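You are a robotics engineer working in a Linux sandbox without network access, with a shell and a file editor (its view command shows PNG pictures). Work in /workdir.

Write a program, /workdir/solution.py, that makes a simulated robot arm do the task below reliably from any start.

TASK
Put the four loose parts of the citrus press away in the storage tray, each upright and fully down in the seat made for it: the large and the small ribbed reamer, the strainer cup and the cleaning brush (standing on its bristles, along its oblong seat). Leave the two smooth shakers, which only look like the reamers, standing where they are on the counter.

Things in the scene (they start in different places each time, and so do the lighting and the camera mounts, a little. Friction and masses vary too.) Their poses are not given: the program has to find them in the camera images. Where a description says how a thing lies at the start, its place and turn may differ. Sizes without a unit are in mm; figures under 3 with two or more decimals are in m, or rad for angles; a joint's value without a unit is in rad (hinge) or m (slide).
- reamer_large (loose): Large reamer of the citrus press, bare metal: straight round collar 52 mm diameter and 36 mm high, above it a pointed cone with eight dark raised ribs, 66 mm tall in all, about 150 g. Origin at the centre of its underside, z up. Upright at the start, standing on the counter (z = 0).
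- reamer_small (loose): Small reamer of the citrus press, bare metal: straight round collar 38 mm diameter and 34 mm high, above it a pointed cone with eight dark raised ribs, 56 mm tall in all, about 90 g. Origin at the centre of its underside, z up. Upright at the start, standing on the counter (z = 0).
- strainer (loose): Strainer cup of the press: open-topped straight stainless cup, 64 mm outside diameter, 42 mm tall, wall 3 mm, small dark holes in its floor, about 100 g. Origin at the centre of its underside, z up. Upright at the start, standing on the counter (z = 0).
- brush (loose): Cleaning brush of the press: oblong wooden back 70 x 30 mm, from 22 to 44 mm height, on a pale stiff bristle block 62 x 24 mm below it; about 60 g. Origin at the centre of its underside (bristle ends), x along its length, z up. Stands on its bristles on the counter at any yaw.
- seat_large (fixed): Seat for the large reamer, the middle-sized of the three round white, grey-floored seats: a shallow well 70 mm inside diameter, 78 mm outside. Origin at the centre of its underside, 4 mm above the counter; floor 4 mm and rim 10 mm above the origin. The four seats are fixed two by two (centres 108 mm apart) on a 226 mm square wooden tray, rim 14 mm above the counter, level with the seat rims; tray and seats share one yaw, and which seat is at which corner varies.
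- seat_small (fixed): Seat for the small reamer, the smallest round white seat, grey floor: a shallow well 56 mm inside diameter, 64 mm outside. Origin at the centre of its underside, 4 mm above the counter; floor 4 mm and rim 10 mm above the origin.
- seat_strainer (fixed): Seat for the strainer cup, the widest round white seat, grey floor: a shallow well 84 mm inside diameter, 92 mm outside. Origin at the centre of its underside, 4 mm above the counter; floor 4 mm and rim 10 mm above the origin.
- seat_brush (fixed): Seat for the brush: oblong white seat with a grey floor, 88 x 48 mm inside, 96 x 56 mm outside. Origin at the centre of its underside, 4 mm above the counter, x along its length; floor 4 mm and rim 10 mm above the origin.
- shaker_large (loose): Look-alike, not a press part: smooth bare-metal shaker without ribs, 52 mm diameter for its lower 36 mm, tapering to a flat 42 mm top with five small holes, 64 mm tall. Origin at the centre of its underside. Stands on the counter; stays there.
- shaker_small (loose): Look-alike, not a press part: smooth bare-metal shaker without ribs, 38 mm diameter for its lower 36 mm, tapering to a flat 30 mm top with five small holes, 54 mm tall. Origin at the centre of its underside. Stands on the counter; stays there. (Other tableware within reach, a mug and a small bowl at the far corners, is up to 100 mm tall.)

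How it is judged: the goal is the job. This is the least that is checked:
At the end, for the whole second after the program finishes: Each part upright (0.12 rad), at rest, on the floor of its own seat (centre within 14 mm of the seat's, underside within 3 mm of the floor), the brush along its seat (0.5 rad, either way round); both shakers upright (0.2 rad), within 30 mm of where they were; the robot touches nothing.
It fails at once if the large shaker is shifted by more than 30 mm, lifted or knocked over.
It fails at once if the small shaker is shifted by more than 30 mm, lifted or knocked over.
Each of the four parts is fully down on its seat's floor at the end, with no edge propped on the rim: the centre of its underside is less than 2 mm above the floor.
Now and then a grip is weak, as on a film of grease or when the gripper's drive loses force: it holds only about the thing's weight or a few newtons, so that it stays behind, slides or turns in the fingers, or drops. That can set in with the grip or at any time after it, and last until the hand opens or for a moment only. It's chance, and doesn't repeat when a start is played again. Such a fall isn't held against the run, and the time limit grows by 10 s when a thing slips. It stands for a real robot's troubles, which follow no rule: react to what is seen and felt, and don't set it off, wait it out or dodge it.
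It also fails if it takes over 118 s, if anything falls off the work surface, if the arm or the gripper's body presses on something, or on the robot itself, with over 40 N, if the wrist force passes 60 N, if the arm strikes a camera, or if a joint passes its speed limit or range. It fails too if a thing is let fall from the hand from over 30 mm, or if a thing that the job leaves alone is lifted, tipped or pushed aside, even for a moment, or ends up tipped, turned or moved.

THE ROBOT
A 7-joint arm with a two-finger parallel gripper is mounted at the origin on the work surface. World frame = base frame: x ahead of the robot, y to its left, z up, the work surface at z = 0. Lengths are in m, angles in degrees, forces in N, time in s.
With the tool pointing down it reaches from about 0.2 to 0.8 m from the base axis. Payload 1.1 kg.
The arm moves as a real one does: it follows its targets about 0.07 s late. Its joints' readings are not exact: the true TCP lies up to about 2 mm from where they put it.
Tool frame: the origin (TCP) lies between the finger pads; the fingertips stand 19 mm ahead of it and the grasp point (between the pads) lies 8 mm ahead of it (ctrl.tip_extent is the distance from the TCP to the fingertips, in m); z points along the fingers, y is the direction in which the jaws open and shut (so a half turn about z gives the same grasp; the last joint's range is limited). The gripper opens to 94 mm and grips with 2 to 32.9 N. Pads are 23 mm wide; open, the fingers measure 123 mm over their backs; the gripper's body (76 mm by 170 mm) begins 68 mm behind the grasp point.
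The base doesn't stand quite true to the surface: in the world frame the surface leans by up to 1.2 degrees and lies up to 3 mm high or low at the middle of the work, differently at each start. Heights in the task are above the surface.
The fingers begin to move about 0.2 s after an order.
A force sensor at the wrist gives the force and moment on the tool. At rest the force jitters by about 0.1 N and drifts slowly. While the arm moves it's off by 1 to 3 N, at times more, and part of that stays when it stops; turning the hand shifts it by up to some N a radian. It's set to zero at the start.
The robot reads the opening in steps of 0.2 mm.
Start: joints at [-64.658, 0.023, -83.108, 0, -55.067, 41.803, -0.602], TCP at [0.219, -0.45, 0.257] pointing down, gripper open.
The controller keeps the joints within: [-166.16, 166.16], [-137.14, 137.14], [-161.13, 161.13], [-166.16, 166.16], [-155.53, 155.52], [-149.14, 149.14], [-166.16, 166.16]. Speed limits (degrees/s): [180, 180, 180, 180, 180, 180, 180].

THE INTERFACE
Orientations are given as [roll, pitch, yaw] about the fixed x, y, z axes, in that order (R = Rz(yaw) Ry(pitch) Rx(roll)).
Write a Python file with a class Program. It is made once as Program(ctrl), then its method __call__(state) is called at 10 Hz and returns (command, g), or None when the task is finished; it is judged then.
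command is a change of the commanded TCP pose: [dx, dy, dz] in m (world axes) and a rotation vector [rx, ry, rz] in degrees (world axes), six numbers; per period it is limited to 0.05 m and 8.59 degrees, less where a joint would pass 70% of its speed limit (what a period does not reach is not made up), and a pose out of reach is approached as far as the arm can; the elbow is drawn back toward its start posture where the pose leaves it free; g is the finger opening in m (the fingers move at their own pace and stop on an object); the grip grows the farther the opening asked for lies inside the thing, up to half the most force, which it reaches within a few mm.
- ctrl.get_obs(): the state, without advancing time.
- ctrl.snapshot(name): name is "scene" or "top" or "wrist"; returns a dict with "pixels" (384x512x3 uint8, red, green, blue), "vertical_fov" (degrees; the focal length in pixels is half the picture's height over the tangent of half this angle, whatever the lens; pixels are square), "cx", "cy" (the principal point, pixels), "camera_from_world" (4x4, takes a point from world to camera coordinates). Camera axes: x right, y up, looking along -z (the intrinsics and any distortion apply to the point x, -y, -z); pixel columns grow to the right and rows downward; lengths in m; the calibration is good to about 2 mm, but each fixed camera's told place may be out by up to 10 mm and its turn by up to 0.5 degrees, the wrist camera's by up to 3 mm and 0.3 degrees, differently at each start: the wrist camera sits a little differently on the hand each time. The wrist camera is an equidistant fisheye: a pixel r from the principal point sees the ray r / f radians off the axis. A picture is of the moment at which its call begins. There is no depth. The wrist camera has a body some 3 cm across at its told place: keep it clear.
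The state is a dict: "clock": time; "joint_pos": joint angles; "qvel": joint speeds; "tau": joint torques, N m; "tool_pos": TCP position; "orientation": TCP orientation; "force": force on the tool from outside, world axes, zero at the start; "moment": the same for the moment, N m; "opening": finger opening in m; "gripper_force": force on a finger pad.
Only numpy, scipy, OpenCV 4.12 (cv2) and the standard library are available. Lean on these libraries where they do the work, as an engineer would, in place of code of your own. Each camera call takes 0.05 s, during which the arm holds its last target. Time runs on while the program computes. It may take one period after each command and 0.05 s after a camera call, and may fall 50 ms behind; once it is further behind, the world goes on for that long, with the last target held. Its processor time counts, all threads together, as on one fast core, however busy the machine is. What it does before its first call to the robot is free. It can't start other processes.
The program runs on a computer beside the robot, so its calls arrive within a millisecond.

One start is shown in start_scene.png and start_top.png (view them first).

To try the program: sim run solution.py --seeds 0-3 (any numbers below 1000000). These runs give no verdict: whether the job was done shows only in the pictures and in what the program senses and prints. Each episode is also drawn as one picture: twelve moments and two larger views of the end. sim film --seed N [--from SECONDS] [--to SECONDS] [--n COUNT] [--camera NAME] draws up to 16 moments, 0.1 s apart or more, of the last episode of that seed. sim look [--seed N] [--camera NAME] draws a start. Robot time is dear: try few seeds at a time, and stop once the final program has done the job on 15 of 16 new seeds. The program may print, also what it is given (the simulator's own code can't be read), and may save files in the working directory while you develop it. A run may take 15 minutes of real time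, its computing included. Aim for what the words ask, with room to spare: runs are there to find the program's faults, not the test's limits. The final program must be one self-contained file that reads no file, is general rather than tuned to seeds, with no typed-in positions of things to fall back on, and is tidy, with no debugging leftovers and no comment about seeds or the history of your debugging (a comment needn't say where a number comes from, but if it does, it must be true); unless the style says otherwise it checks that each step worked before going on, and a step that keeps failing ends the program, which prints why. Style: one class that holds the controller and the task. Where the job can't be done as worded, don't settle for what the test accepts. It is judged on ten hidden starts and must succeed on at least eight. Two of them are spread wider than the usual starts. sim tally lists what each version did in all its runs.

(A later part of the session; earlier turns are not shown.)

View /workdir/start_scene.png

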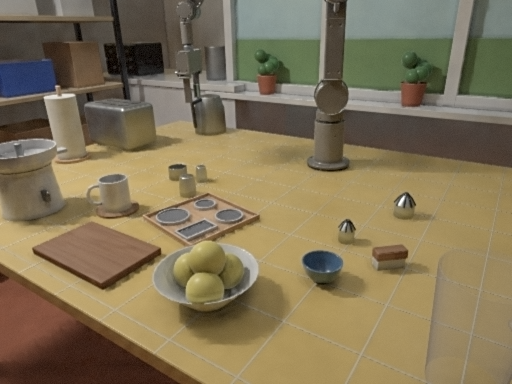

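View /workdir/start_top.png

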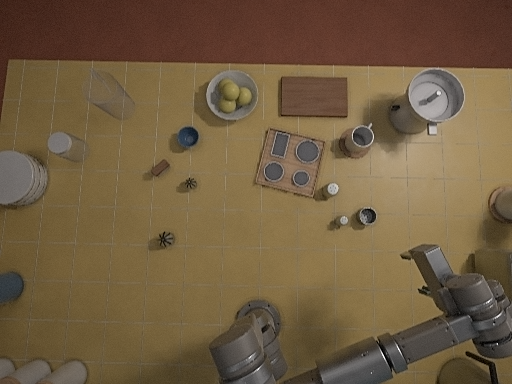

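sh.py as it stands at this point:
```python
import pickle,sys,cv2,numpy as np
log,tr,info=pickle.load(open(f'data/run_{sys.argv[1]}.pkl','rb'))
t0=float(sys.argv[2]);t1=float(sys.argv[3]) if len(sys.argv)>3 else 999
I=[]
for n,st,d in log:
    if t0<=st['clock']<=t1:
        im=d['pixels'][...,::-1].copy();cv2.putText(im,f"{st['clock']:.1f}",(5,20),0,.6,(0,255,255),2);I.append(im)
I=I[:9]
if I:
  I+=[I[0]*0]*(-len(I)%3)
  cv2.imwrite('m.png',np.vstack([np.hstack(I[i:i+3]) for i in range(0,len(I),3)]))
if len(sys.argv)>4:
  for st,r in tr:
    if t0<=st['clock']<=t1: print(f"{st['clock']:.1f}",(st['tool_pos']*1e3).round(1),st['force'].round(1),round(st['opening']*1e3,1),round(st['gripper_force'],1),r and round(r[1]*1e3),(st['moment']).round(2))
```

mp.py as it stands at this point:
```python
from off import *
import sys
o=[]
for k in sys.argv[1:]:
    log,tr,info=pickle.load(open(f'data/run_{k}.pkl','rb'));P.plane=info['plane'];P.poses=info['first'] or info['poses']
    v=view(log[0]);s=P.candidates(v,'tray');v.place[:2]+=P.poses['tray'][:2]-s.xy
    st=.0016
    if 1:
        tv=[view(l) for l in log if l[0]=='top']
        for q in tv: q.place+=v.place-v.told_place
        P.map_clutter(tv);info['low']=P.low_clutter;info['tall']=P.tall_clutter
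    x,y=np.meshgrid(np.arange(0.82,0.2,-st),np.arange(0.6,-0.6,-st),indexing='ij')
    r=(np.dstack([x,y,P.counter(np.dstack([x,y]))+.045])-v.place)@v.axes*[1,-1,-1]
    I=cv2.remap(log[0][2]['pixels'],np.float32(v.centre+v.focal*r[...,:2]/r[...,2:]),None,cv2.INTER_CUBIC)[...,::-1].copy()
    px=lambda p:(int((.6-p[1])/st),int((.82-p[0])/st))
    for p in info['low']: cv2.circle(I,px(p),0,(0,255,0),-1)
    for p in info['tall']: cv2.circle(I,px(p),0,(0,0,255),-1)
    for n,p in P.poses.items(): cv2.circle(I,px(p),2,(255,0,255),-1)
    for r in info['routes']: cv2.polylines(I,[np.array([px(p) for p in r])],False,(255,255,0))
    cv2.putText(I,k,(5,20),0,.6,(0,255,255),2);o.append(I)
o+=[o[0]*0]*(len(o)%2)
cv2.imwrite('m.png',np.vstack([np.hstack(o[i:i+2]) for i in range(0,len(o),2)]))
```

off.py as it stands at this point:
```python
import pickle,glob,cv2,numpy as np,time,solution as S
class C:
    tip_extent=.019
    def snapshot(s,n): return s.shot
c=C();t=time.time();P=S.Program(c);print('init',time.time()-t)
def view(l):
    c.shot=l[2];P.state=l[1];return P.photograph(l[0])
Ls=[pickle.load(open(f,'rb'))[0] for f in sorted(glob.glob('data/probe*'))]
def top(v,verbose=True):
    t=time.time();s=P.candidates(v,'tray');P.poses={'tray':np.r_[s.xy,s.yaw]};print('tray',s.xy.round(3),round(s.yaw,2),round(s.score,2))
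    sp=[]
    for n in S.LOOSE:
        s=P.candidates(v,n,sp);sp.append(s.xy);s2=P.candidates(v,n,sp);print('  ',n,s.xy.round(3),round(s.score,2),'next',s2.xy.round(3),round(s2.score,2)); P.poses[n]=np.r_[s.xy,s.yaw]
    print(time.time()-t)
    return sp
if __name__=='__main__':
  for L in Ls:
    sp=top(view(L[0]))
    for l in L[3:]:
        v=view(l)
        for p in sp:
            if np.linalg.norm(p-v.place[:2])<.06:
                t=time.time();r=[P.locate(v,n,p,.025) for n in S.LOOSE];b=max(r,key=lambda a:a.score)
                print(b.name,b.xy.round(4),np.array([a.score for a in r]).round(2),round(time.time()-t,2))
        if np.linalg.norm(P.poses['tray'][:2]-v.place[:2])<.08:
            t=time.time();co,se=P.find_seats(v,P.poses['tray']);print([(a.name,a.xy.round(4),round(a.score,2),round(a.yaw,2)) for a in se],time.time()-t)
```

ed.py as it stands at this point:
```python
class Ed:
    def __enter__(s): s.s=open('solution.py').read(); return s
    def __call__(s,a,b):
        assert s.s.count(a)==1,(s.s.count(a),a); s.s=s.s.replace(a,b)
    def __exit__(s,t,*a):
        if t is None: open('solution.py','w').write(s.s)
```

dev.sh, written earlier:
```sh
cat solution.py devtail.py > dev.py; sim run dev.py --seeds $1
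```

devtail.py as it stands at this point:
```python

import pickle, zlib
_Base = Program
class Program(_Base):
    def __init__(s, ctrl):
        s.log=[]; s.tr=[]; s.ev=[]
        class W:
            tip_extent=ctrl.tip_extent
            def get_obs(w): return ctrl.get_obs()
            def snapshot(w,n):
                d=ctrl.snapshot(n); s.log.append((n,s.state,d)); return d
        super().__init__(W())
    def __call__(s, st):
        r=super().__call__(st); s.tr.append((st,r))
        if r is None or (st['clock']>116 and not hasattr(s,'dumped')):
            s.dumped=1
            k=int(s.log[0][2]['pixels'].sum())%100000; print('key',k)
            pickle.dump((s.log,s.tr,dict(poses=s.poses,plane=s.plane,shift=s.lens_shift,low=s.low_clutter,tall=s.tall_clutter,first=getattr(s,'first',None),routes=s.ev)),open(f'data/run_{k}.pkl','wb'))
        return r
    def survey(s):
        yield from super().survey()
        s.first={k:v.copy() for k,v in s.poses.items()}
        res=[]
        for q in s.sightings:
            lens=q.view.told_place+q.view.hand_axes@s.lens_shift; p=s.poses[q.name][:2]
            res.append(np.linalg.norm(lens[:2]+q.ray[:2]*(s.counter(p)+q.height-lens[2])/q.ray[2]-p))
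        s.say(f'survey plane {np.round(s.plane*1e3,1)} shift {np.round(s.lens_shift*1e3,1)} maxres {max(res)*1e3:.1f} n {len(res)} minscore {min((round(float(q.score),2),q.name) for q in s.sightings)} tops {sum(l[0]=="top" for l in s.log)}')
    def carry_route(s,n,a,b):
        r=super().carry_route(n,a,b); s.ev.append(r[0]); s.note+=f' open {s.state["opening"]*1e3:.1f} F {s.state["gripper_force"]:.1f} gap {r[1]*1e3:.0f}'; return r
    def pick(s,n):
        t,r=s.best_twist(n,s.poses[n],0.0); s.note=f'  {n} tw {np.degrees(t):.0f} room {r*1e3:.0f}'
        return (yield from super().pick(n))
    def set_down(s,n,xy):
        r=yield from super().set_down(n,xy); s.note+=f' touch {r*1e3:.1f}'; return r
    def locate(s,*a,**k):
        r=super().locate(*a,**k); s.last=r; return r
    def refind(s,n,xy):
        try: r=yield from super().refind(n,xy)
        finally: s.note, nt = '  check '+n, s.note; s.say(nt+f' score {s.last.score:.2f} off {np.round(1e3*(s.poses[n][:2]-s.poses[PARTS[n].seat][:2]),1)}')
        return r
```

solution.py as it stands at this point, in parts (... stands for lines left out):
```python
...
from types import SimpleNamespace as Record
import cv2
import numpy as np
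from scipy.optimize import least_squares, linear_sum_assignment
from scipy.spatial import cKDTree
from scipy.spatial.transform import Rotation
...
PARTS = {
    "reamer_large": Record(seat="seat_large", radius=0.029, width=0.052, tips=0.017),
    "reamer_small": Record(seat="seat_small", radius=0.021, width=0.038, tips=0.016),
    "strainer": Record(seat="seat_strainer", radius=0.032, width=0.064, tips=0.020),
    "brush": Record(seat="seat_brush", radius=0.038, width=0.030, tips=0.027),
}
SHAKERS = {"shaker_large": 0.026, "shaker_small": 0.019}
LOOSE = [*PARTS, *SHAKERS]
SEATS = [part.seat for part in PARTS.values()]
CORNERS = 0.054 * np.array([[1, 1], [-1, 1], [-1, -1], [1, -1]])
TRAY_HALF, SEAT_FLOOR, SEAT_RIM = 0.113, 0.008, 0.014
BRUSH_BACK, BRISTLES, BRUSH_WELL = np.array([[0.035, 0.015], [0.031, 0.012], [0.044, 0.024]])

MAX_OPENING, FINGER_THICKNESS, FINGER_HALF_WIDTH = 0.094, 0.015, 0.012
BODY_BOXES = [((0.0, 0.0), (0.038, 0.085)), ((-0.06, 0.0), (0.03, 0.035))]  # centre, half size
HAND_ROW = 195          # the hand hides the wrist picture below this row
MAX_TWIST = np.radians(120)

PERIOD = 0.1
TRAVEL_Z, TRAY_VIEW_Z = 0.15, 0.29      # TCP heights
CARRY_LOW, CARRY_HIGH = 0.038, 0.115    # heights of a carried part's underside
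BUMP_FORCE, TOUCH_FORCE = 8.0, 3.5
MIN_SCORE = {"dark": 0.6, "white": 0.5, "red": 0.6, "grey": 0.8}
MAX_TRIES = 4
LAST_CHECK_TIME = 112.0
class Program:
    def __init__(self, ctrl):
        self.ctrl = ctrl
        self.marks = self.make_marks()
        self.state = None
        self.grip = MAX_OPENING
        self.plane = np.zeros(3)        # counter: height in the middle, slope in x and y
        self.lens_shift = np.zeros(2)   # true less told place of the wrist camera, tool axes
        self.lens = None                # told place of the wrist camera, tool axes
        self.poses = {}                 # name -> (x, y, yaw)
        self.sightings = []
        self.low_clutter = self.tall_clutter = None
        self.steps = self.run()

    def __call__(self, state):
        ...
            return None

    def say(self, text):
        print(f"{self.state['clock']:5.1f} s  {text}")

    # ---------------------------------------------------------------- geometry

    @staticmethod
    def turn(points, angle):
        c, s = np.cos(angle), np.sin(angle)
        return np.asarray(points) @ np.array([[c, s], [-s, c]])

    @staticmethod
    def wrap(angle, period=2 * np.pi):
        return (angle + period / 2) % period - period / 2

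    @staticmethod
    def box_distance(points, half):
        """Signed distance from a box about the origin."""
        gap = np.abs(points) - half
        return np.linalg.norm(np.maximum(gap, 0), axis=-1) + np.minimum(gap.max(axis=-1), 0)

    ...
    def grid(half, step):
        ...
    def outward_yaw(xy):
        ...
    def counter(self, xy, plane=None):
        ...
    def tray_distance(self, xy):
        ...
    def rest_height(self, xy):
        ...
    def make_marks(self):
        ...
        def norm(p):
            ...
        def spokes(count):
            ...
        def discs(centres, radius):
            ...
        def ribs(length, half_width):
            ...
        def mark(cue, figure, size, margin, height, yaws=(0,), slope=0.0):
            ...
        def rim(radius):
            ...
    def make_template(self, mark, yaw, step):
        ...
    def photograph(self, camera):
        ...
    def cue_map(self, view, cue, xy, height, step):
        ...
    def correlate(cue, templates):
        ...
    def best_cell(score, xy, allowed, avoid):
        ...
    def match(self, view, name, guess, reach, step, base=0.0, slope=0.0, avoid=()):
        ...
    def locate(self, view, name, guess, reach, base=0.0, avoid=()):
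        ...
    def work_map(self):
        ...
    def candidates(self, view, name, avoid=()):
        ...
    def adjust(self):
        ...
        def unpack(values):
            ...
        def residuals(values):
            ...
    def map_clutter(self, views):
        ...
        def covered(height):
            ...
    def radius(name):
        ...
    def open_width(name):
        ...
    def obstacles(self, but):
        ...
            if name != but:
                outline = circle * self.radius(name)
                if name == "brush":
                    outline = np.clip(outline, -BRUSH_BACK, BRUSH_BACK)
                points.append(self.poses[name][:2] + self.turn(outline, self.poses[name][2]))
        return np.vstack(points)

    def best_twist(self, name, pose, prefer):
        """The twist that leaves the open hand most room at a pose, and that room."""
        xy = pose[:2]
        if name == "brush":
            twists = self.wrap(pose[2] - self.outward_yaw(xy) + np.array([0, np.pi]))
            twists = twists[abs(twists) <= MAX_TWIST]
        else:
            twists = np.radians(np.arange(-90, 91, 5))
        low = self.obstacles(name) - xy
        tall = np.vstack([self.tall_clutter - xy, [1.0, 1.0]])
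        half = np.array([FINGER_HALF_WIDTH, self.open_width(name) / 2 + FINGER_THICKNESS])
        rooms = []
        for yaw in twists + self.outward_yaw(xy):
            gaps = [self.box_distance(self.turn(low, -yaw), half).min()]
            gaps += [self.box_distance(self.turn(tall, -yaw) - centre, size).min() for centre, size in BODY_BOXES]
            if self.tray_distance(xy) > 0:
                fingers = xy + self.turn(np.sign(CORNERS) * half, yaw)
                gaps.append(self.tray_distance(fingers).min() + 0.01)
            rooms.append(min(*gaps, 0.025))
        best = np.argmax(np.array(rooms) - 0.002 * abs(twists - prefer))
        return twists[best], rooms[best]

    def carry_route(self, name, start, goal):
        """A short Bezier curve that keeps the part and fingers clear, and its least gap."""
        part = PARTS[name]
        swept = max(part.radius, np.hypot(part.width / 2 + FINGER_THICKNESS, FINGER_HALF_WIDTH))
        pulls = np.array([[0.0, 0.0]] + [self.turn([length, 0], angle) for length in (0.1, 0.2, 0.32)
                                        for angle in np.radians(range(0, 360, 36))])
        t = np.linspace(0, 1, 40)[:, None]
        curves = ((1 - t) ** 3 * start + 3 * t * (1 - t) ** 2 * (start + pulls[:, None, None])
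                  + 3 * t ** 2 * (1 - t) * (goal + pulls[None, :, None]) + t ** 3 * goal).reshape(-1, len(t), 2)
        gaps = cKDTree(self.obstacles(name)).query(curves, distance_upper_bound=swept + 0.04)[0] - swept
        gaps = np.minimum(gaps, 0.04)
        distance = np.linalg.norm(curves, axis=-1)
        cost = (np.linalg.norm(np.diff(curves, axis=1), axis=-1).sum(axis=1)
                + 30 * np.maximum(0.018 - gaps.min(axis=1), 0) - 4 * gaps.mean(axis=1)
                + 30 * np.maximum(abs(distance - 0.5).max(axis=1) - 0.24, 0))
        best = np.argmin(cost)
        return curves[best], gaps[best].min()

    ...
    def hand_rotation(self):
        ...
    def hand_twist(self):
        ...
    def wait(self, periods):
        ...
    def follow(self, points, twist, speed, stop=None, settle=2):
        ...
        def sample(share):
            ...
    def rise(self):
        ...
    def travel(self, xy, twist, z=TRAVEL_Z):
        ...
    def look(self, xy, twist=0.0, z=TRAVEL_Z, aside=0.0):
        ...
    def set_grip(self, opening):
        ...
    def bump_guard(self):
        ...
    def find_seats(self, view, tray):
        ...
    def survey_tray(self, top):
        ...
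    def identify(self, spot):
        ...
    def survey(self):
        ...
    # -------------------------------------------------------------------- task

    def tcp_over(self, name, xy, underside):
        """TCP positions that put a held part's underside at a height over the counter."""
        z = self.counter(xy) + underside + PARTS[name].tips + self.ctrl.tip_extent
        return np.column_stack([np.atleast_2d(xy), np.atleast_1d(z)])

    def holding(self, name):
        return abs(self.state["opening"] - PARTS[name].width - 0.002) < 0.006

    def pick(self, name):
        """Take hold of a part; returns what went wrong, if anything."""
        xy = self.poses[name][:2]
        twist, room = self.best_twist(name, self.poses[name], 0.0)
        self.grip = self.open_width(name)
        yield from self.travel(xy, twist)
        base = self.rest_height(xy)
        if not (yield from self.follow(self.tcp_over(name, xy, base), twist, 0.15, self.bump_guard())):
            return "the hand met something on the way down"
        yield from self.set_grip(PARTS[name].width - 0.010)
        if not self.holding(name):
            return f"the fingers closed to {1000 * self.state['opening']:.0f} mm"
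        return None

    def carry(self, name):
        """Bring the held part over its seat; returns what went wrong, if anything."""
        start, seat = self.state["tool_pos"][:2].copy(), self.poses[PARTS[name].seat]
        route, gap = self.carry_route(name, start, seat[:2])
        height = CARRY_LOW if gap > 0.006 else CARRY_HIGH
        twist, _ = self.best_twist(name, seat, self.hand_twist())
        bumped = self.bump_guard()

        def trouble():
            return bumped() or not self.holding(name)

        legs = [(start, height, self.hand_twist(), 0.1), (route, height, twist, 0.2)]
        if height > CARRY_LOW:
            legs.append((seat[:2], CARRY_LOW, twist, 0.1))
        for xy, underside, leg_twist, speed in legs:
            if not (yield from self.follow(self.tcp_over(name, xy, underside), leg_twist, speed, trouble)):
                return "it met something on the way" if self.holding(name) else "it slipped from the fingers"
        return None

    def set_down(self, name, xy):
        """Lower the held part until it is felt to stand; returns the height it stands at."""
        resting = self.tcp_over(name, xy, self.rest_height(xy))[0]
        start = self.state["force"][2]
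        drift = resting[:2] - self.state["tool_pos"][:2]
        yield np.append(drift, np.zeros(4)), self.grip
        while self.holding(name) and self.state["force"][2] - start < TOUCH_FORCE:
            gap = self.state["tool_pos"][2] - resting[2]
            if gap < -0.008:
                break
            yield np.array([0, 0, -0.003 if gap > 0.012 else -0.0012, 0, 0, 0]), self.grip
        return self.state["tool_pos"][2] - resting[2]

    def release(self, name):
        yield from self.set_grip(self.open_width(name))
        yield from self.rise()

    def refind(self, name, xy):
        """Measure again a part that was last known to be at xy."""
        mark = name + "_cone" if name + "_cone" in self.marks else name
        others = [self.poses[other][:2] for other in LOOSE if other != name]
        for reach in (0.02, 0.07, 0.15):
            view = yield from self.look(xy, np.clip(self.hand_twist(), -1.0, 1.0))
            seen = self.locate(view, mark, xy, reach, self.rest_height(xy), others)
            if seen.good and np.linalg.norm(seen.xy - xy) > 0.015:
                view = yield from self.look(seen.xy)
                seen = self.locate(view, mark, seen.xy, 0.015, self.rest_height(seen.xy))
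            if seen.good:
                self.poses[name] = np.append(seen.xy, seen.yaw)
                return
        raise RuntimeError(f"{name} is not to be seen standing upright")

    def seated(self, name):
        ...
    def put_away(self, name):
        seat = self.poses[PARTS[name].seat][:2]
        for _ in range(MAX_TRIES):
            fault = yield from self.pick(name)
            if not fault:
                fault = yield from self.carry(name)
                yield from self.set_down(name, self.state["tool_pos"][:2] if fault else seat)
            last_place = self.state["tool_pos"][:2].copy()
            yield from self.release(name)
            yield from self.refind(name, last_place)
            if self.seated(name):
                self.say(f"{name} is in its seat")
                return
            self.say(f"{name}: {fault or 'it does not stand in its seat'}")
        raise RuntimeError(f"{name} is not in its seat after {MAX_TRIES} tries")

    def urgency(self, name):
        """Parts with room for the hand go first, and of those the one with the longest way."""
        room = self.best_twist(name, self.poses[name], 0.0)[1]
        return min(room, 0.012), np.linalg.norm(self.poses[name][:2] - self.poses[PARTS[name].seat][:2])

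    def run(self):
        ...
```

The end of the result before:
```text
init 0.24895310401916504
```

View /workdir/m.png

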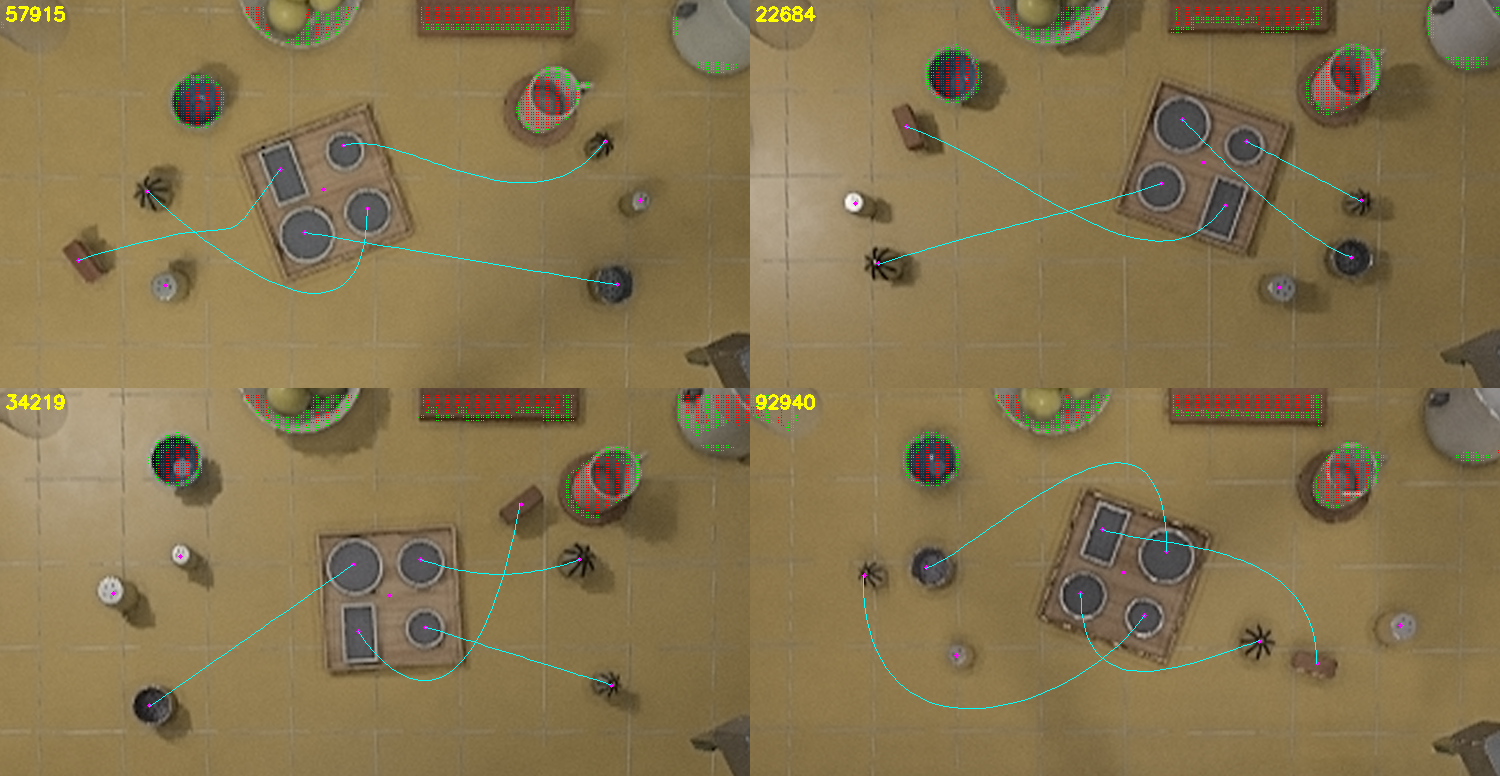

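```bash
cd /workdir; sh dev.sh 5-10 | grep -v "is in its seat\|drawn"
```

```text
seed 5: ran (79.85 s, 2.9 s of it while the program computed)
  peaks (forces smoothed over 0.04 s; joint_speed as a share of its limit): {'wrist_N': 11.8, 'joint_speed': 0.44}
  printed:
     17.9 s  survey plane [-1.4  3.6 19.8] shift [ 1.9 -0.1] maxres 0.2 n 19 minscore (0.7, 'seat_strainer') tops 2
     30.7 s    reamer_large tw 0 room 25 open 51.3 F 16.4 gap 20 touch 0.7 score 0.90 off [-2.  -1.6]
     42.0 s    brush tw 14 room 25 open 30.1 F 16.2 gap 26 touch -1.7 score 0.92 off [2.9 1.4]
     53.6 s    strainer tw 0 room 25 open 64.2 F 16.4 gap 6 touch -1.3 score 0.81 off [-0.3 -1.4]
     61.2 s    reamer_small tw 5 room 11 open 37.2 F 16.4 gap 40 touch 36.6 score 0.87 off [ 46.1 397.7]
     61.2 s  reamer_small: it slipped from the fingers
     73.3 s    reamer_small tw 5 room 14 open 37.2 F 16.4 gap 40 touch 0.9 score 0.91 off [ 0.8 -0.7]
     75.4 s    check reamer_small score 0.88 off [-2.  -1.7]
     76.3 s    check reamer_large score 0.81 off [-0.3 -1.5]
     78.4 s    check strainer score 0.92 off [2.9 1.6]
     78.4 s  all four parts are put away
    key 97135
seed 6: ran (76.3 s, 2.7 s of it while the program computed)
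  peaks (forces smoothed over 0.04 s; joint_speed as a share of its limit): {'wrist_N': 7.3, 'joint_speed': 0.44}
  printed:
     19.1 s  survey plane [ 4.6 -5.7  4.7] shift [-0.8 -0.6] maxres 0.2 n 19 minscore (0.84, 'seat_brush') tops 2
     31.6 s    brush tw 53 room 25 open 30.1 F 16.3 gap 28 touch 1.7 score 0.92 off [-2.  -0.8]
     45.7 s    strainer tw 0 room 25 open 62.6 F 16.4 gap 11 touch -0.6 score 0.83 off [-0.2 -1.6]
     58.2 s    reamer_large tw 90 room 25 open 51.1 F 16.4 gap 40 touch 0.2 score 0.90 off [ 1.  -0.6]
     71.1 s    reamer_small tw -40 room 25 open 37.2 F 16.4 gap 13 touch -1.7 score 0.92 off [-0.5  0. ]
     72.6 s    check reamer_small score 0.90 off [ 0.4 -1. ]
     74.1 s    check reamer_large score 0.83 off [-0.4 -1.5]
     74.9 s    check strainer score 0.93 off [-2.4 -0.7]
     74.9 s  all four parts are put away
    key 25399
seed 7: ran (75.23 s, 2.83 s of it while the program computed)
  peaks (forces smoothed over 0.04 s; joint_speed as a share of its limit): {'wrist_N': 6.7, 'joint_speed': 0.44}
  printed:
     20.4 s  survey plane [ 1.9  8.5 15.9] shift [-1.2 -1.8] maxres 0.3 n 19 minscore (0.66, 'seat_brush') tops 2
     32.0 s    reamer_large tw 0 room 25 open 51.1 F 16.4 gap 17 touch 0.0 score 0.93 off [ 0.3 -1. ]
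     43.1 s    strainer tw 0 room 25 open 64.7 F 16.4 gap 36 touch -0.1 score 0.77 off [0.9 1.2]
     60.1 s    brush tw 76 room 0 open 29.9 F 16.4 gap 6 touch 0.3 score 0.91 off [ 1.  -1.4]
     70.8 s    reamer_small tw 0 room -4 open 37.2 F 16.4 gap 14 touch 0.3 score 0.86 off [ 0.2 -0.9]
     72.2 s    check reamer_small score 0.92 off [ 0.3 -1. ]
     73.0 s    check reamer_large score 0.77 off [1.1 1.4]
     73.8 s    check strainer score 0.90 off [ 1.  -1.3]
     73.8 s  all four parts are put away
    key 69361
seed 8: ran (69.75 s, 2.95 s of it while the program computed)
  peaks (forces smoothed over 0.04 s; joint_speed as a share of its limit): {'wrist_N': 7.59, 'joint_speed': 0.44}
  printed:
     18.5 s  survey plane [ 1.1 -9.6 -4.3] shift [-1.2 -1.2] maxres 0.2 n 19 minscore (0.75, 'seat_strainer') tops 2
     29.8 s    brush tw -64 room 14 open 30.1 F 16.2 gap 20 touch -1.1 score 0.91 off [-0.8 -0.9]
     42.6 s    reamer_large tw 0 room 25 open 51.3 F 16.4 gap 40 touch 0.8 score 0.92 off [ 1.6 -0.3]
     53.2 s    reamer_small tw 0 room 25 open 37.2 F 16.4 gap 30 touch -0.6 score 0.91 off [ 2.2 -0.3]
     64.0 s    strainer tw 0 room 25 open 62.6 F 16.4 gap 22 touch -0.0 score 0.84 off [ 1.  -0.8]
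     65.4 s    check strainer score 0.92 off [ 1.6 -0.3]
     67.6 s    check reamer_large score 0.90 off [ 2.3 -0.3]
     68.3 s    check reamer_small score 0.91 off [-0.6 -0.9]
     68.3 s  all four parts are put away
    key 63360
seed 9: ran (75.44 s, 2.84 s of it while the program computed)
  peaks (forces smoothed over 0.04 s; joint_speed as a share of its limit): {'wrist_N': 10.45, 'joint_speed': 0.45}
  printed:
     19.0 s  survey plane [  1.2 -10.7  -4.1] shift [0.7 0.4] maxres 0.2 n 19 minscore (0.77, 'seat_brush') tops 2
     31.9 s    reamer_large tw 0 room 25 open 51.3 F 16.5 gap 19 touch 3.2 score 0.91 off [ 0.9 -0.6]
     46.4 s    strainer tw -25 room 25 open 64.5 F 16.4 gap 12 touch -2.3 score 0.76 off [-0.5 -3.9]
     58.5 s    brush tw 87 room 25 open 30.5 F 16.1 gap 37 touch -1.5 score 0.89 off [-0.8  0.8]
     69.7 s    reamer_small tw 35 room 6 open 37.4 F 16.4 gap 35 touch 1.3 score 0.91 off [ 0.1 -0.4]
     71.8 s    check reamer_small score 0.90 off [ 0.9 -1. ]
     72.6 s    check reamer_large score 0.74 off [-0.6 -4.3]
     74.0 s    check strainer score 0.88 off [-1.   0.5]
     74.0 s  all four parts are put away
    key 24603
seed 10: ran (77.59 s, 2.64 s of it while the program computed)
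  peaks (forces smoothed over 0.04 s; joint_speed as a share of its limit): {'wrist_N': 12.07, 'joint_speed': 0.44}
  printed:
     21.2 s  survey plane [  0.9 -10.4   5.4] shift [-2.  -3.7] maxres 0.3 n 19 minscore (0.71, 'strainer') tops 2
     32.2 s    strainer tw 0 room 25 open 63.6 F 16.4 gap 23 touch -0.9 score 0.79 off [-2.  -1.4]
     43.2 s    reamer_large tw 0 room 25 open 51.3 F 16.4 gap 31 touch 0.8 score 0.83 off [ 1.2 -1.8]
     49.6 s    reamer_small tw 0 room 25 open 37.2 F 16.4 gap 40 touch 36.2 score 0.92 off [ -77.7 -226.8]
     49.6 s  reamer_small: it slipped from the fingers
     60.7 s    reamer_small tw 0 room 25 open 37.2 F 16.4 gap 40 touch 0.2 score 0.87 off [ 0.5 -2.6]
     72.3 s    brush tw -65 room 7 open 30.1 F 16.2 gap 34 touch -0.4 score 0.93 off [-0.5 -1.8]
     74.6 s    check brush score 0.85 off [ 0.7 -1.6]
     75.4 s    check reamer_large score 0.91 off [ 0.4 -2.5]
     76.2 s    check reamer_small score 0.82 off [-2.2 -1.3]
     76.2 s  all four parts are put away
    key 32576
6 run
```

```bash
cd /workdir; python3 sh.py 97135 56.5 61.3 v | cut -c1-90|head -36; echo; python3 sh.py 32576 45.8 48 v| cut -c1-90;  python3 mp.py 97135 25399 69361 63360 24603 32576
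```

View /workdir/m.png

```text
56.5 [561.  367.7 150.1] [-0.9 -1.2 -0.1] 64.0 0.0 64 [-0.1   0.03 -0.04]
56.6 [563.3 369.2 147.3] [-0.3  0.6  1.1] 64.0 0.0 64 [-0.11  0.   -0.06]
56.7 [562.9 368.9 134.2] [ 1.6 -0.8  0.3] 64.0 0.0 64 [-0.08 -0.01 -0.04]
56.8 [561.5 368.  116.8] [ 0.5 -1.3  0.7] 64.0 0.0 64 [-0.07  0.01 -0.04]
56.9 [560.7 367.6  99.8] [ 0.7 -0.9  0.4] 64.0 0.0 64 [-0.09 -0.   -0.03]
57.0 [560.2 367.7  84.1] [ 0.8  0.6 -0.7] 64.0 0.0 64 [-0.05  0.02 -0.02]
57.1 [560.  367.6  69.9] [ 0.7 -0.8 -0.9] 64.0 0.0 64 [-0.07  0.02 -0.04]
57.2 [559.9 367.5  57.7] [-0.7 -1.2  0.3] 64.0 0.0 64 [-0.07  0.01 -0.04]
57.3 [559.8 367.4  48.5] [-0.5 -0.8 -0.7] 64.0 0.0 64 [-0.08 -0.   -0.03]
57.4 [559.7 367.4  43.1] [-0.3 -0.8 -0.3] 64.0 0.0 64 [-0.07  0.02 -0.05]
57.5 [559.9 367.5  42. ] [-0.2 -0.8  0.2] 64.0 0.0 64 [-0.08 -0.01 -0.04]
57.6 [560.  367.6  42. ] [ 0.  -0.8  0.4] 64.0 0.0 28 [-0.07  0.   -0.04]
57.7 [560.1 367.6  42. ] [-0.2 -0.9  0.3] 64.0 0.0 28 [-0.08 -0.   -0.02]
57.8 [560.2 367.7  42. ] [-0.  -0.8  0.3] 64.0 0.0 28 [-0.08 -0.02 -0.04]
57.9 [560.2 367.7  42. ] [-0.2 -0.9  0.3] 51.5 0.0 28 [-0.09 -0.01 -0.04]
58.0 [560.3 367.8  42. ] [-0.1 -1.   0.7] 37.2 16.4 28 [-0.07  0.02 -0.04]
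58.1 [560.3 367.8  42. ] [-0.3 -1.   0.6] 37.2 16.4 28 [-0.09  0.03 -0.03]
58.2 [560.3 367.8  42. ] [-0.2 -0.7  0.6] 37.4 6.1 28 [-0.02 -0.02 -0.04]
58.3 [558.2 366.4  42. ] [-0.7 -0.7 -1.3] 37.4 5.6 28 [-0.07  0.03 -0.03]
58.4 [556.8 365.5  47. ] [ 0.2 -0.5 -1.6] 37.2 5.5 28 [-0.08  0.01 -0.03]
58.5 [558.3 366.5  59. ] [-0.3 -0.1 -0.6] 34.5 1.0 28 [-0.02  0.09 -0.04]
58.6 [560.1 367.6  71.1] [-0.4 -1.2 -0.1] 28.7 0.0 28 [-0.11 -0.   -0.05]
58.7 [560.9 368.1  77.6] [-0.1 -1.   0.2] 28.1 0.0 28 [-0.08  0.04 -0.05]
58.8 [560.6 368.   77.9] [-0.4 -1.   0.3] 27.9 0.0 28 [-0.09  0.03 -0.05]
58.9 [560.6 367.9  77.8] [-0.5 -1.2 -0. ] 27.9 0.0 64 [-0.08  0.03 -0.06]
59.0 [560.6 368.   77.9] [-0.5 -1.1  0. ] 27.9 0.0 64 [-0.08  0.02 -0.04]
59.1 [560.6 368.   77.9] [-0.4 -1.1  0.1] 27.9 0.0 64 [-0.08  0.02 -0.04]
59.2 [560.6 368.   77.9] [-0.3 -1.1  0. ] 40.6 0.0 64 [-0.09  0.02 -0.05]
59.3 [560.6 368.   77.9] [-0.4 -1.3 -0. ] 58.8 0.0 64 [-0.09  0.02 -0.04]
59.4 [560.8 367.6  77.9] [-0.1 -1.1  0. ] 63.4 0.0 64 [-0.07  0.   -0.07]
59.5 [560.5 367.4  77.8] [-0.3 -1.1  0. ] 64.0 0.0 64 [-0.09  0.02 -0.04]
59.6 [560.6 367.4  77.8] [-0.6 -1.   0.1] 64.0 0.0 64 [-0.08  0.02 -0.04]
59.7 [560.4 366.9  77.8] [-0.1 -1.1  0.3] 64.0 0.0 64 [-0.08  0.01 -0.04]
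59.8 [558.8 365.   79. ] [-0.4 -1.   0.2] 64.0 0.0 64 [-0.06  0.03 -0.02]
59.9 [559.1 365.1  88.4] [ 0.2 -1.4 -0.2] 64.0 0.0 64 [-0.05  0.01 -0.02]
60.0 [560.3 365.9 103.1] [-0.3 -0.  -0.1] 64.0 0.0 64 [-0.09  0.01 -0.04]

45.8 [ 370.2 -289.8   36.5] [-0.1  0.2 -0.2] 64.0 0.0 64 [ 0.    0.   -0.01]
45.9 [ 370.5 -289.9   35.4] [-0.3 -0.5  0. ] 64.0 0.0 64 [ 0.01  0.02 -0.02]
46.0 [ 370.6 -289.9   35.5] [-0.4 -0.3 -0.1] 64.0 0.0 28 [ 0.01 -0.   -0.01]
46.1 [ 370.6 -290.    35.5] [-0.2 -0.4  0. ] 64.0 0.0 28 [ 0.   -0.01 -0.01]
46.2 [ 370.5 -290.2   35.5] [-0.5 -0.6  0.2] 64.0 0.0 28 [ 0.01  0.   -0.01]
46.3 [ 370.5 -290.3   35.5] [-0.2 -0.5  0.1] 51.5 0.0 28 [ 0.01 -0.01 -0.03]
46.4 [ 370.5 -290.4   35.5] [-0.3 -0.5  0.2] 37.2 16.4 28 [-0.04  0.03 -0.02]
46.5 [ 370.5 -290.4   35.5] [-0.2 -0.5  0.1] 37.2 16.4 28 [-0.01  0.01 -0.03]
46.6 [ 370.5 -290.3   35.5] [ 0.2 -1.  -0. ] 37.4 3.9 28 [-0.05 -0.04 -0.01]
46.7 [ 368.9 -289.1   36.2] [ 0.7 -1.3 -0. ] 37.4 3.3 28 [-0.04 -0.04  0.  ]
46.8 [ 367.1 -287.6   42.5] [ 0.3 -0.8 -0.2] 37.4 3.2 28 [ 0.04  0.02 -0.  ]
46.9 [ 368.6 -288.9   54.3] [ 0.3 -0.4  0.4] 35.4 0.9 28 [-0.01  0.03 -0.02]
47.0 [ 370.2 -290.1   65.3] [ 1.4 -0.7 -0.6] 28.9 0.0 28 [-0.    0.01 -0.01]
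47.1 [ 371.  -290.8   71.3] [-0.3 -0.4  0.3] 28.1 0.0 28 [-0.   -0.01 -0.01]
47.2 [ 370.8 -290.6   71.4] [-0.4 -0.1 -0.1] 27.9 0.0 28 [-0.01 -0.01 -0.  ]
47.3 [ 370.8 -290.5   71.4] [-0.4 -0.3  0. ] 27.9 0.0 64 [-0.01  0.01 -0.01]
47.4 [ 371.2 -290.1   71.4] [-0.4 -0.2 -0.3] 27.9 0.0 64 [ 0.    0.01 -0.01]
47.5 [ 371.2 -290.1   71.4] [-0.3 -0.2 -0.1] 27.9 0.0 64 [ 0.01 -0.   -0.01]
47.6 [ 371.2 -290.    71.4] [-0.1 -0.1 -0.2] 40.6 0.0 64 [ 0.   -0.02 -0.01]
47.7 [ 371.1 -289.9   71.4] [-0.5 -0.2  0.1] 58.8 0.0 64 [ 0.   -0.01 -0.  ]
47.8 [ 371.1 -289.9   71.4] [-0.4 -0.3  0.1] 63.4 0.0 64 [ 0.01 -0.01 -0.  ]
47.9 [ 371.1 -289.9   71.4] [-0.3 -0.3  0.2] 64.0 0.0 64 [-0.   -0.01 -0.  ]
init 0.2579469680786133
```

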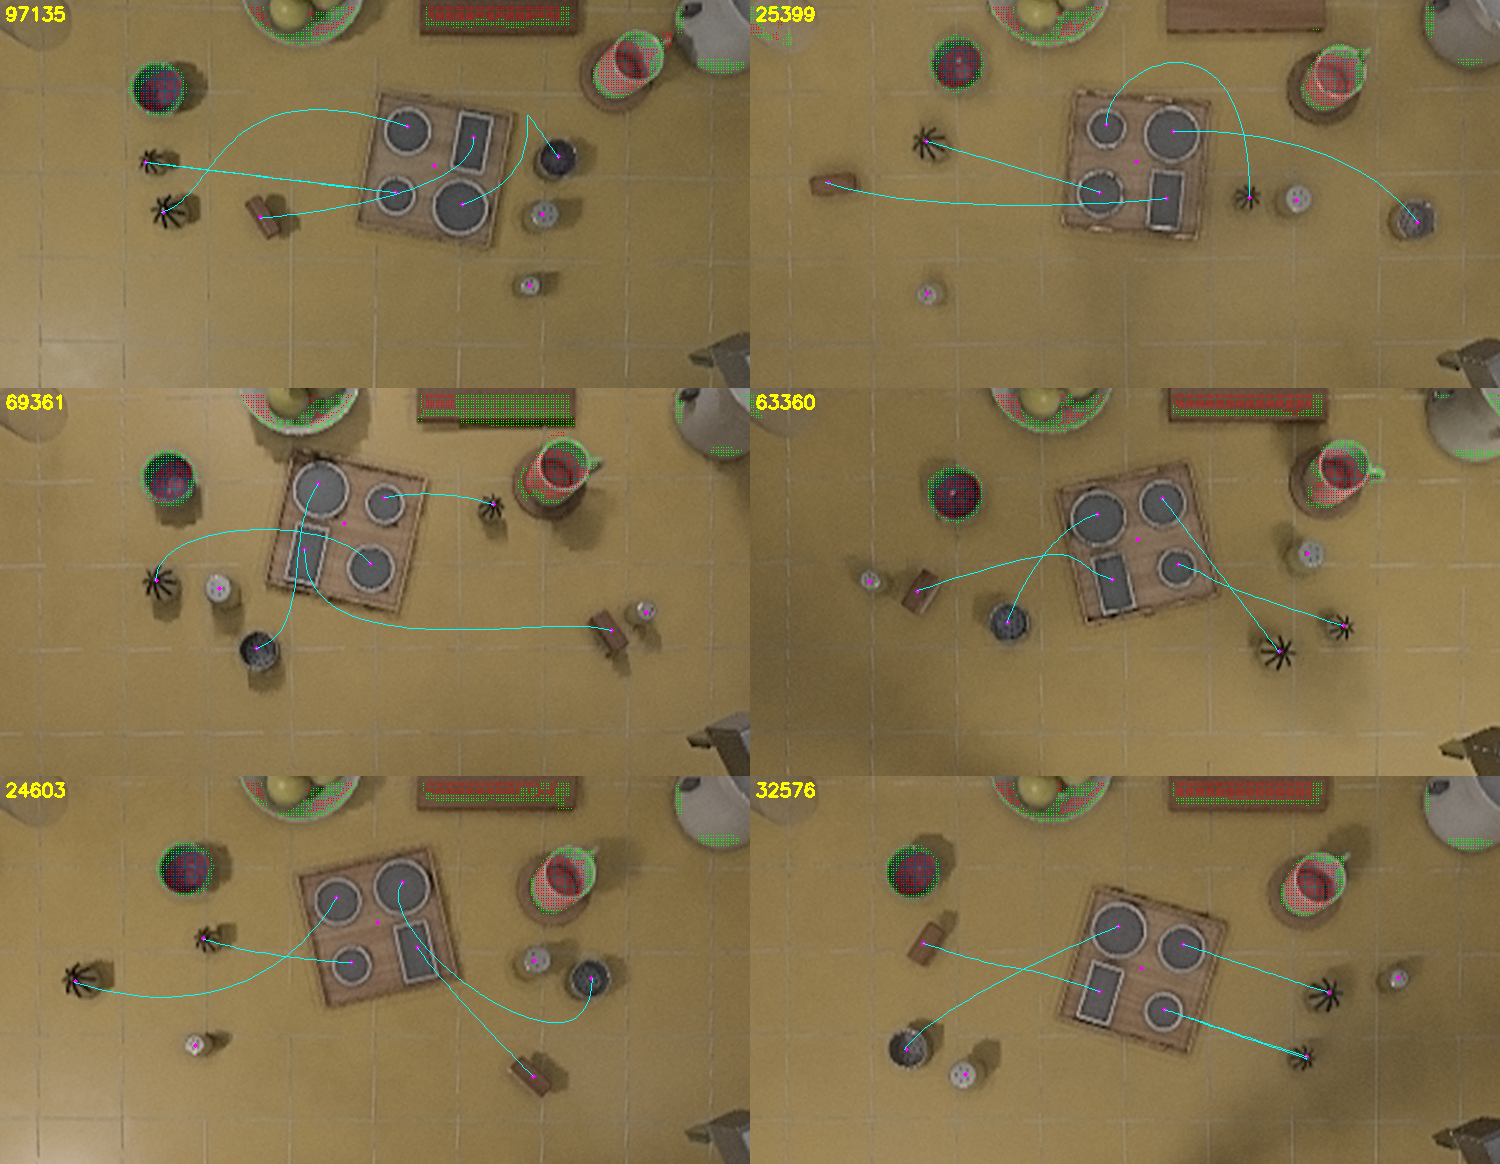

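```bash
cd /workdir; cat > mug.py <<'E'
from off import *
log,tr,info=pickle.load(open(f'data/run_69361.pkl','rb'));P.plane=info['plane'];P.lens_shift=info['shift']
t=info['tall'];c=t[np.linalg.norm(t-[.68,-.3],axis=1)<.09].mean(0);print(c)
ws=[l for l in log if l[0]=='wrist']; ws=sorted(ws,key=lambda l:np.linalg.norm(view(l).place[:2]-c))[:2]
rows=[]
for z in (.085,.09,.095,.1,.105):
    ims=[]
    for l in ws:
        v=view(l);xy=P.grid(.09,.0006)+c
        r=(np.dstack([xy,P.counter(xy)+z])-v.place)@v.axes*[1,-1,-1];sp=np.hypot(r[...,0],r[...,1])
        ims.append(cv2.remap(l[2]['pixels'],np.float32(v.centre+v.focal*(np.arctan2(sp,r[...,2])/sp)[...,None]*r[...,:2]),None,cv2.INTER_CUBIC)[...,2])
    rows.append(np.dstack([ims[0],ims[0],ims[1]]))
cv2.imwrite('m.png',np.hstack(rows))
E
python3 mug.py
```

View /workdir/m.png

```text
init 0.2562294006347656
[ 0.68349072 -0.28928912]
```

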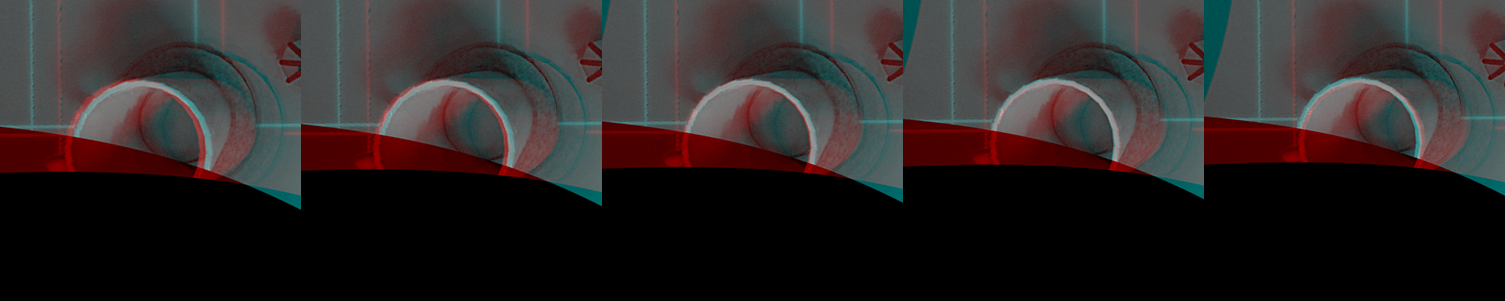

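```bash
cd /workdir; python3 - <<'E'
from ed import Ed
import re
with Ed() as rep:
    s=rep.s
    a=s.index("    def best_twist(");b=s.index("    def carry_route(")
    rep(s[a:b],'''    def best_grasp(self, name, pose, prefer=0.0, width=None):
        """The grasp (of a given width, if any) that leaves the open hand most room at a pose."""
        xy = pose[:2]
        if name == "brush":     # across its back, or end to end
            twists = self.wrap(pose[2] - self.outward_yaw(xy) + np.pi / 2 * np.arange(4))
            options = zip(twists, np.tile(2 * BRUSH_BACK[::-1], 2))
        else:
            options = [(twist, PARTS[name].width) for twist in np.radians(range(-180, 180, 5))]
        low = self.obstacles(name) - xy
        tall = np.vstack([self.tall_clutter - xy, [1.0, 1.0]])
        grasps = []
        for twist, span in options:
            if abs(twist) > MAX_TWIST or width not in (None, span):
                continue
            yaw, opening = twist + self.outward_yaw(xy), min(span + 2 * JAW_SLACK, MAX_OPENING)
            half = np.array([FINGER_HALF_WIDTH, opening / 2 + FINGER_THICKNESS])
            gaps = [self.box_distance(self.turn(low, -yaw), half).min()]
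            # The mug's mapped outline takes in its coaster, and the fingertips just clear the tray.
            gaps += [self.box_distance(self.turn(tall, -yaw) - centre, size).min() + 0.008
                     for centre, size in BODY_BOXES]
            if self.tray_distance(xy) > 0:
                gaps.append(self.tray_distance(xy + self.turn(np.sign(CORNERS) * half, yaw)).min() + 0.01)
            grasps.append(Record(twist=twist, width=span, opening=opening, room=min(*gaps, 0.025)))
        return max(grasps, key=lambda grasp: grasp.room - 0.002 * abs(grasp.twist - prefer) - 0.3 * grasp.width)

''')
    rep('''    @staticmethod
    def open_width(name):
        return min(PARTS[name].width + 0.026, MAX_OPENING)

''','')
    rep('''        part = PARTS[name]
        swept = max(part.radius, np.hypot(part.width / 2 + FINGER_THICKNESS, FINGER_HALF_WIDTH))
''','''        swept = max(self.radius(name), np.hypot(self.grasp.width / 2 + FINGER_THICKNESS, FINGER_HALF_WIDTH))
''')
    rep("BODY_BOXES = [((0.0, 0.0), (0.038, 0.085)), ((-0.06, 0.0), (0.03, 0.035))]  # centre, half size",
        "JAW_SLACK = 0.012       # between each open finger and the part\n# The gripper's body and the bracket on it: centre and half size.\nBODY_BOXES = [((0.0, 0.0), (0.038, 0.085)), ((-0.046, 0.0), (0.016, 0.025))]")
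    rep("np.radians(120)","np.radians(140)")
    rep('''    def holding(self, name):
        return abs(self.state["opening"] - PARTS[name].width - 0.002) < 0.006
''','''    def holding(self):
        return -0.004 < self.state["opening"] - self.grasp.width < 0.008
''')
    rep('''        twist, room = self.best_twist(name, self.poses[name], 0.0)
        self.grip = self.open_width(name)
''','''        self.grasp = self.best_grasp(name, self.poses[name])
        twist, self.grip = self.grasp.twist, self.grasp.opening
''')
    rep("PARTS[name].width - 0.010","self.grasp.width - 0.010")
    rep("while self.holding(name) and self.state","while self.state[\"gripper_force\"] > 0.2 and self.state")
    rep.s=rep.s.replace("self.holding(name)","self.holding()")
    rep("twist, _ = self.best_twist(name, seat, self.hand_twist())","twist = self.best_grasp(name, seat, self.hand_twist(), self.grasp.width).twist")
    rep("gap > 0.006 else","gap > 0.009 else")
    rep('''    def release(self, name):
        yield from self.set_grip(self.open_width(name))
        yield from self.rise()

''','')
    rep("            yield from self.release(name)\n","            yield from self.set_grip(self.grasp.opening)\n")
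    rep("self.best_twist(name, self.poses[name], 0.0)[1]","self.best_grasp(name, self.poses[name]).room")
    rep("np.clip(self.hand_twist(), -1.0, 1.0)","np.clip(self.hand_twist(), -1.5, 1.5)")
    rep("        self.grip = MAX_OPENING\n","        self.grip = MAX_OPENING         # the opening being asked for\n        self.grasp = None\n")
E
sed -i "s/t,r=s.best_twist(n,s.poses\[n\],0.0);/q=s.best_grasp(n,s.poses[n]); t,r=q.twist,q.room;/; s/ room {r\*1e3:.0f}/ w {q.width*1e3:.0f} room {r*1e3:.0f}/; s/s.note, nt = '  check '+n, s.note; s.say(nt+f' score/s.note, nt = '  check', s.note; s.say(nt+f' {n} score/" devtail.py
cat > inj.py <<'E'

_Dev = Program
class Program(_Dev):
    """Recovery test: loosens the grip once per chosen part somewhere along the carry."""
    def carry(s,n):
        if not hasattr(s,'done'): s.done=set(); s.rng=np.random.default_rng(int(s.log[0][2]['pixels'].sum()))
        gen=super().carry(n); k=0
        drop = n not in s.done and len(s.done)<3
        s.done.add(n)
        seat=s.poses[PARTS[n].seat][:2]; D=np.linalg.norm(s.state['tool_pos'][:2]-seat)*s.rng.uniform(.15,.7)
        while True:
            try: c,g=next(gen)
            except StopIteration as e: return e.value
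            if drop and np.linalg.norm(s.state['tool_pos'][:2]-seat)<D and k<2:
                k+=1; g=s.grasp.width+0.002
                if k==1: s.say(f'  inject {n} tray dist {s.tray_distance(s.state["tool_pos"][:2])*1e3:.0f}')
            yield c,g
E
cat solution.py devtail.py inj.py > devinj.py; sh dev.sh 7 | grep -v "is in its seat\|drawn";  sim run devinj.py --seeds 11-13 | grep -v "is in its seat"
```

```text
seed 7: ran (82.16 s, 3.06 s of it while the program computed)
  peaks (forces smoothed over 0.04 s; joint_speed as a share of its limit): {'wrist_N': 10.42, 'joint_speed': 0.44}
  printed:
     20.5 s  survey plane [ 1.8  8.9 15.9] shift [-1.2 -1.8] maxres 0.3 n 19 minscore (0.65, 'seat_brush') tops 2
     36.5 s    brush tw -14 w 70 room 25 open 70.1 F 16.4 gap -8 touch 0.6 brush score 0.90 off [ 0.5 -0.9]
     50.3 s    reamer_large tw 0 w 52 room 25 open 51.1 F 16.4 gap 35 touch -0.2 reamer_large score 0.92 off [-1.  -1.7]
     65.3 s    strainer tw 0 w 64 room 25 open 64.7 F 16.4 gap 11 touch -0.4 strainer score 0.67 off [0.4 0.2]
     77.0 s    reamer_small tw 120 w 38 room 25 open 37.4 F 16.4 gap 14 touch -1.5 reamer_small score 0.85 off [-0.6  0.8]
     77.7 s    check reamer_large score 0.91 off [-1.5 -0.9]
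     80.0 s    check strainer score 0.73 off [-0.2  0.7]
     80.7 s    check brush score 0.91 off [ 0.3 -0.8]
     80.7 s  all four parts are put away
    key 69361
1 run
seed 11: ran (63.13 s, 2.98 s of it while the program computed)
  peaks (forces smoothed over 0.04 s; joint_speed as a share of its limit): {'wrist_N': 23.4, 'joint_speed': 0.44}
  printed:
     19.9 s  survey plane [-2.6  5.9 -6.1] shift [-2.9  1. ] maxres 0.3 n 19 minscore (0.78, 'seat_large') tops 2
     28.4 s    inject reamer_small tray dist -91
     31.7 s    reamer_small tw 0 w 38 room 25 open 37.2 F 16.4 gap 26 touch 29.5 reamer_small score 0.71 off [4.3 0.2]
     39.2 s    inject brush tray dist -52
     43.8 s    brush tw 70 w 30 room 25 open 29.9 F 16.4 gap 29 touch 30.6 brush score 0.76 off [-49.5 -18.6]
     43.8 s  brush: it slipped from the fingers
     49.1 s    brush tw -33 w 30 room 25 brush score 0.80 off [-47.4 -13.2]
     49.1 s  brush: the fingers closed to 26 mm
     55.4 s    brush tw -33 w 30 room 25 brush score 0.82 off [-46.2 -12.5]
     55.4 s  brush: the fingers closed to 24 mm
     61.7 s    brush tw -33 w 30 room 25 brush score 0.82 off [-46.3 -12.6]
     61.7 s  brush: the fingers closed to 24 mm
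    Stopped: brush is not in its seat after 4 tries
    key 48871
seed 12: ran (51.14 s, 3.14 s of it while the program computed)
  peaks (forces smoothed over 0.04 s; joint_speed as a share of its limit): {'wrist_N': 3.32, 'joint_speed': 0.44}
  printed:
     18.8 s  survey plane [  3.6   6.2 -13.1] shift [ 0.6 -1.8] maxres 0.3 n 19 minscore (0.8, 'seat_brush') tops 2
     25.4 s    inject brush tray dist 78
     30.7 s    brush tw 13 w 70 room 25 open 69.9 F 16.4 gap -8 touch 106.8 brush score 0.71 off [-36.7 264.1]
     30.7 s  brush: it slipped from the fingers
     36.5 s    brush tw -52 w 30 room 25 brush score 0.72 off [-34.5 271.5]
     36.5 s  brush: the fingers closed to 22 mm
     43.1 s    brush tw -53 w 30 room 25 brush score 0.76 off [-35.  273.8]
     43.1 s  brush: the fingers closed to 22 mm
     49.7 s    brush tw -53 w 30 room 25 brush score 0.76 off [-34.  275.4]
     49.7 s  brush: the fingers closed to 22 mm
    Stopped: brush is not in its seat after 4 tries
    key 24689
seed 13: ran (68.71 s, 2.81 s of it while the program computed)
  peaks (forces smoothed over 0.04 s; joint_speed as a share of its limit): {'wrist_N': 5.38, 'joint_speed': 0.44}
  printed:
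     22.9 s  survey plane [ 2.4 -9.3  5. ] shift [0.6 1.2] maxres 0.3 n 19 minscore (0.7, 'strainer') tops 2
     31.8 s    inject strainer tray dist -64
     37.0 s    strainer tw 0 w 64 room 25 open 64.5 F 16.4 gap 17 touch 30.4 strainer score 0.86 off [-64.6  10.2]
     37.0 s  strainer: it slipped from the fingers
     45.2 s    strainer tw 0 w 64 room 25 open 64.3 F 16.5 gap 40 touch 33.1 strainer score 0.87 off [-37.3   4.1]
     45.2 s  strainer: it slipped from the fingers
     55.4 s    strainer tw 0 w 64 room 25 open 62.4 F 16.4 gap 40 touch -7.6 strainer score 0.79 off [ 0.3 -4.1]
     61.5 s    inject reamer_small tray dist 63
     67.4 s    reamer_small tw 0 w 38 room 25 open 37.4 F 16.4 gap 32 touch 29.2 reamer_small score 0.21 off [-180.3  324.8]
    Stopped: reamer_small is not to be seen standing upright
    key 74080
seed 11 drawn, picture: /workdir/pics/film_20_11.png
seed 12 drawn, picture: /workdir/pics/film_20_12.png
seed 13 drawn, picture: /workdir/pics/film_20_13.png
3 run
```

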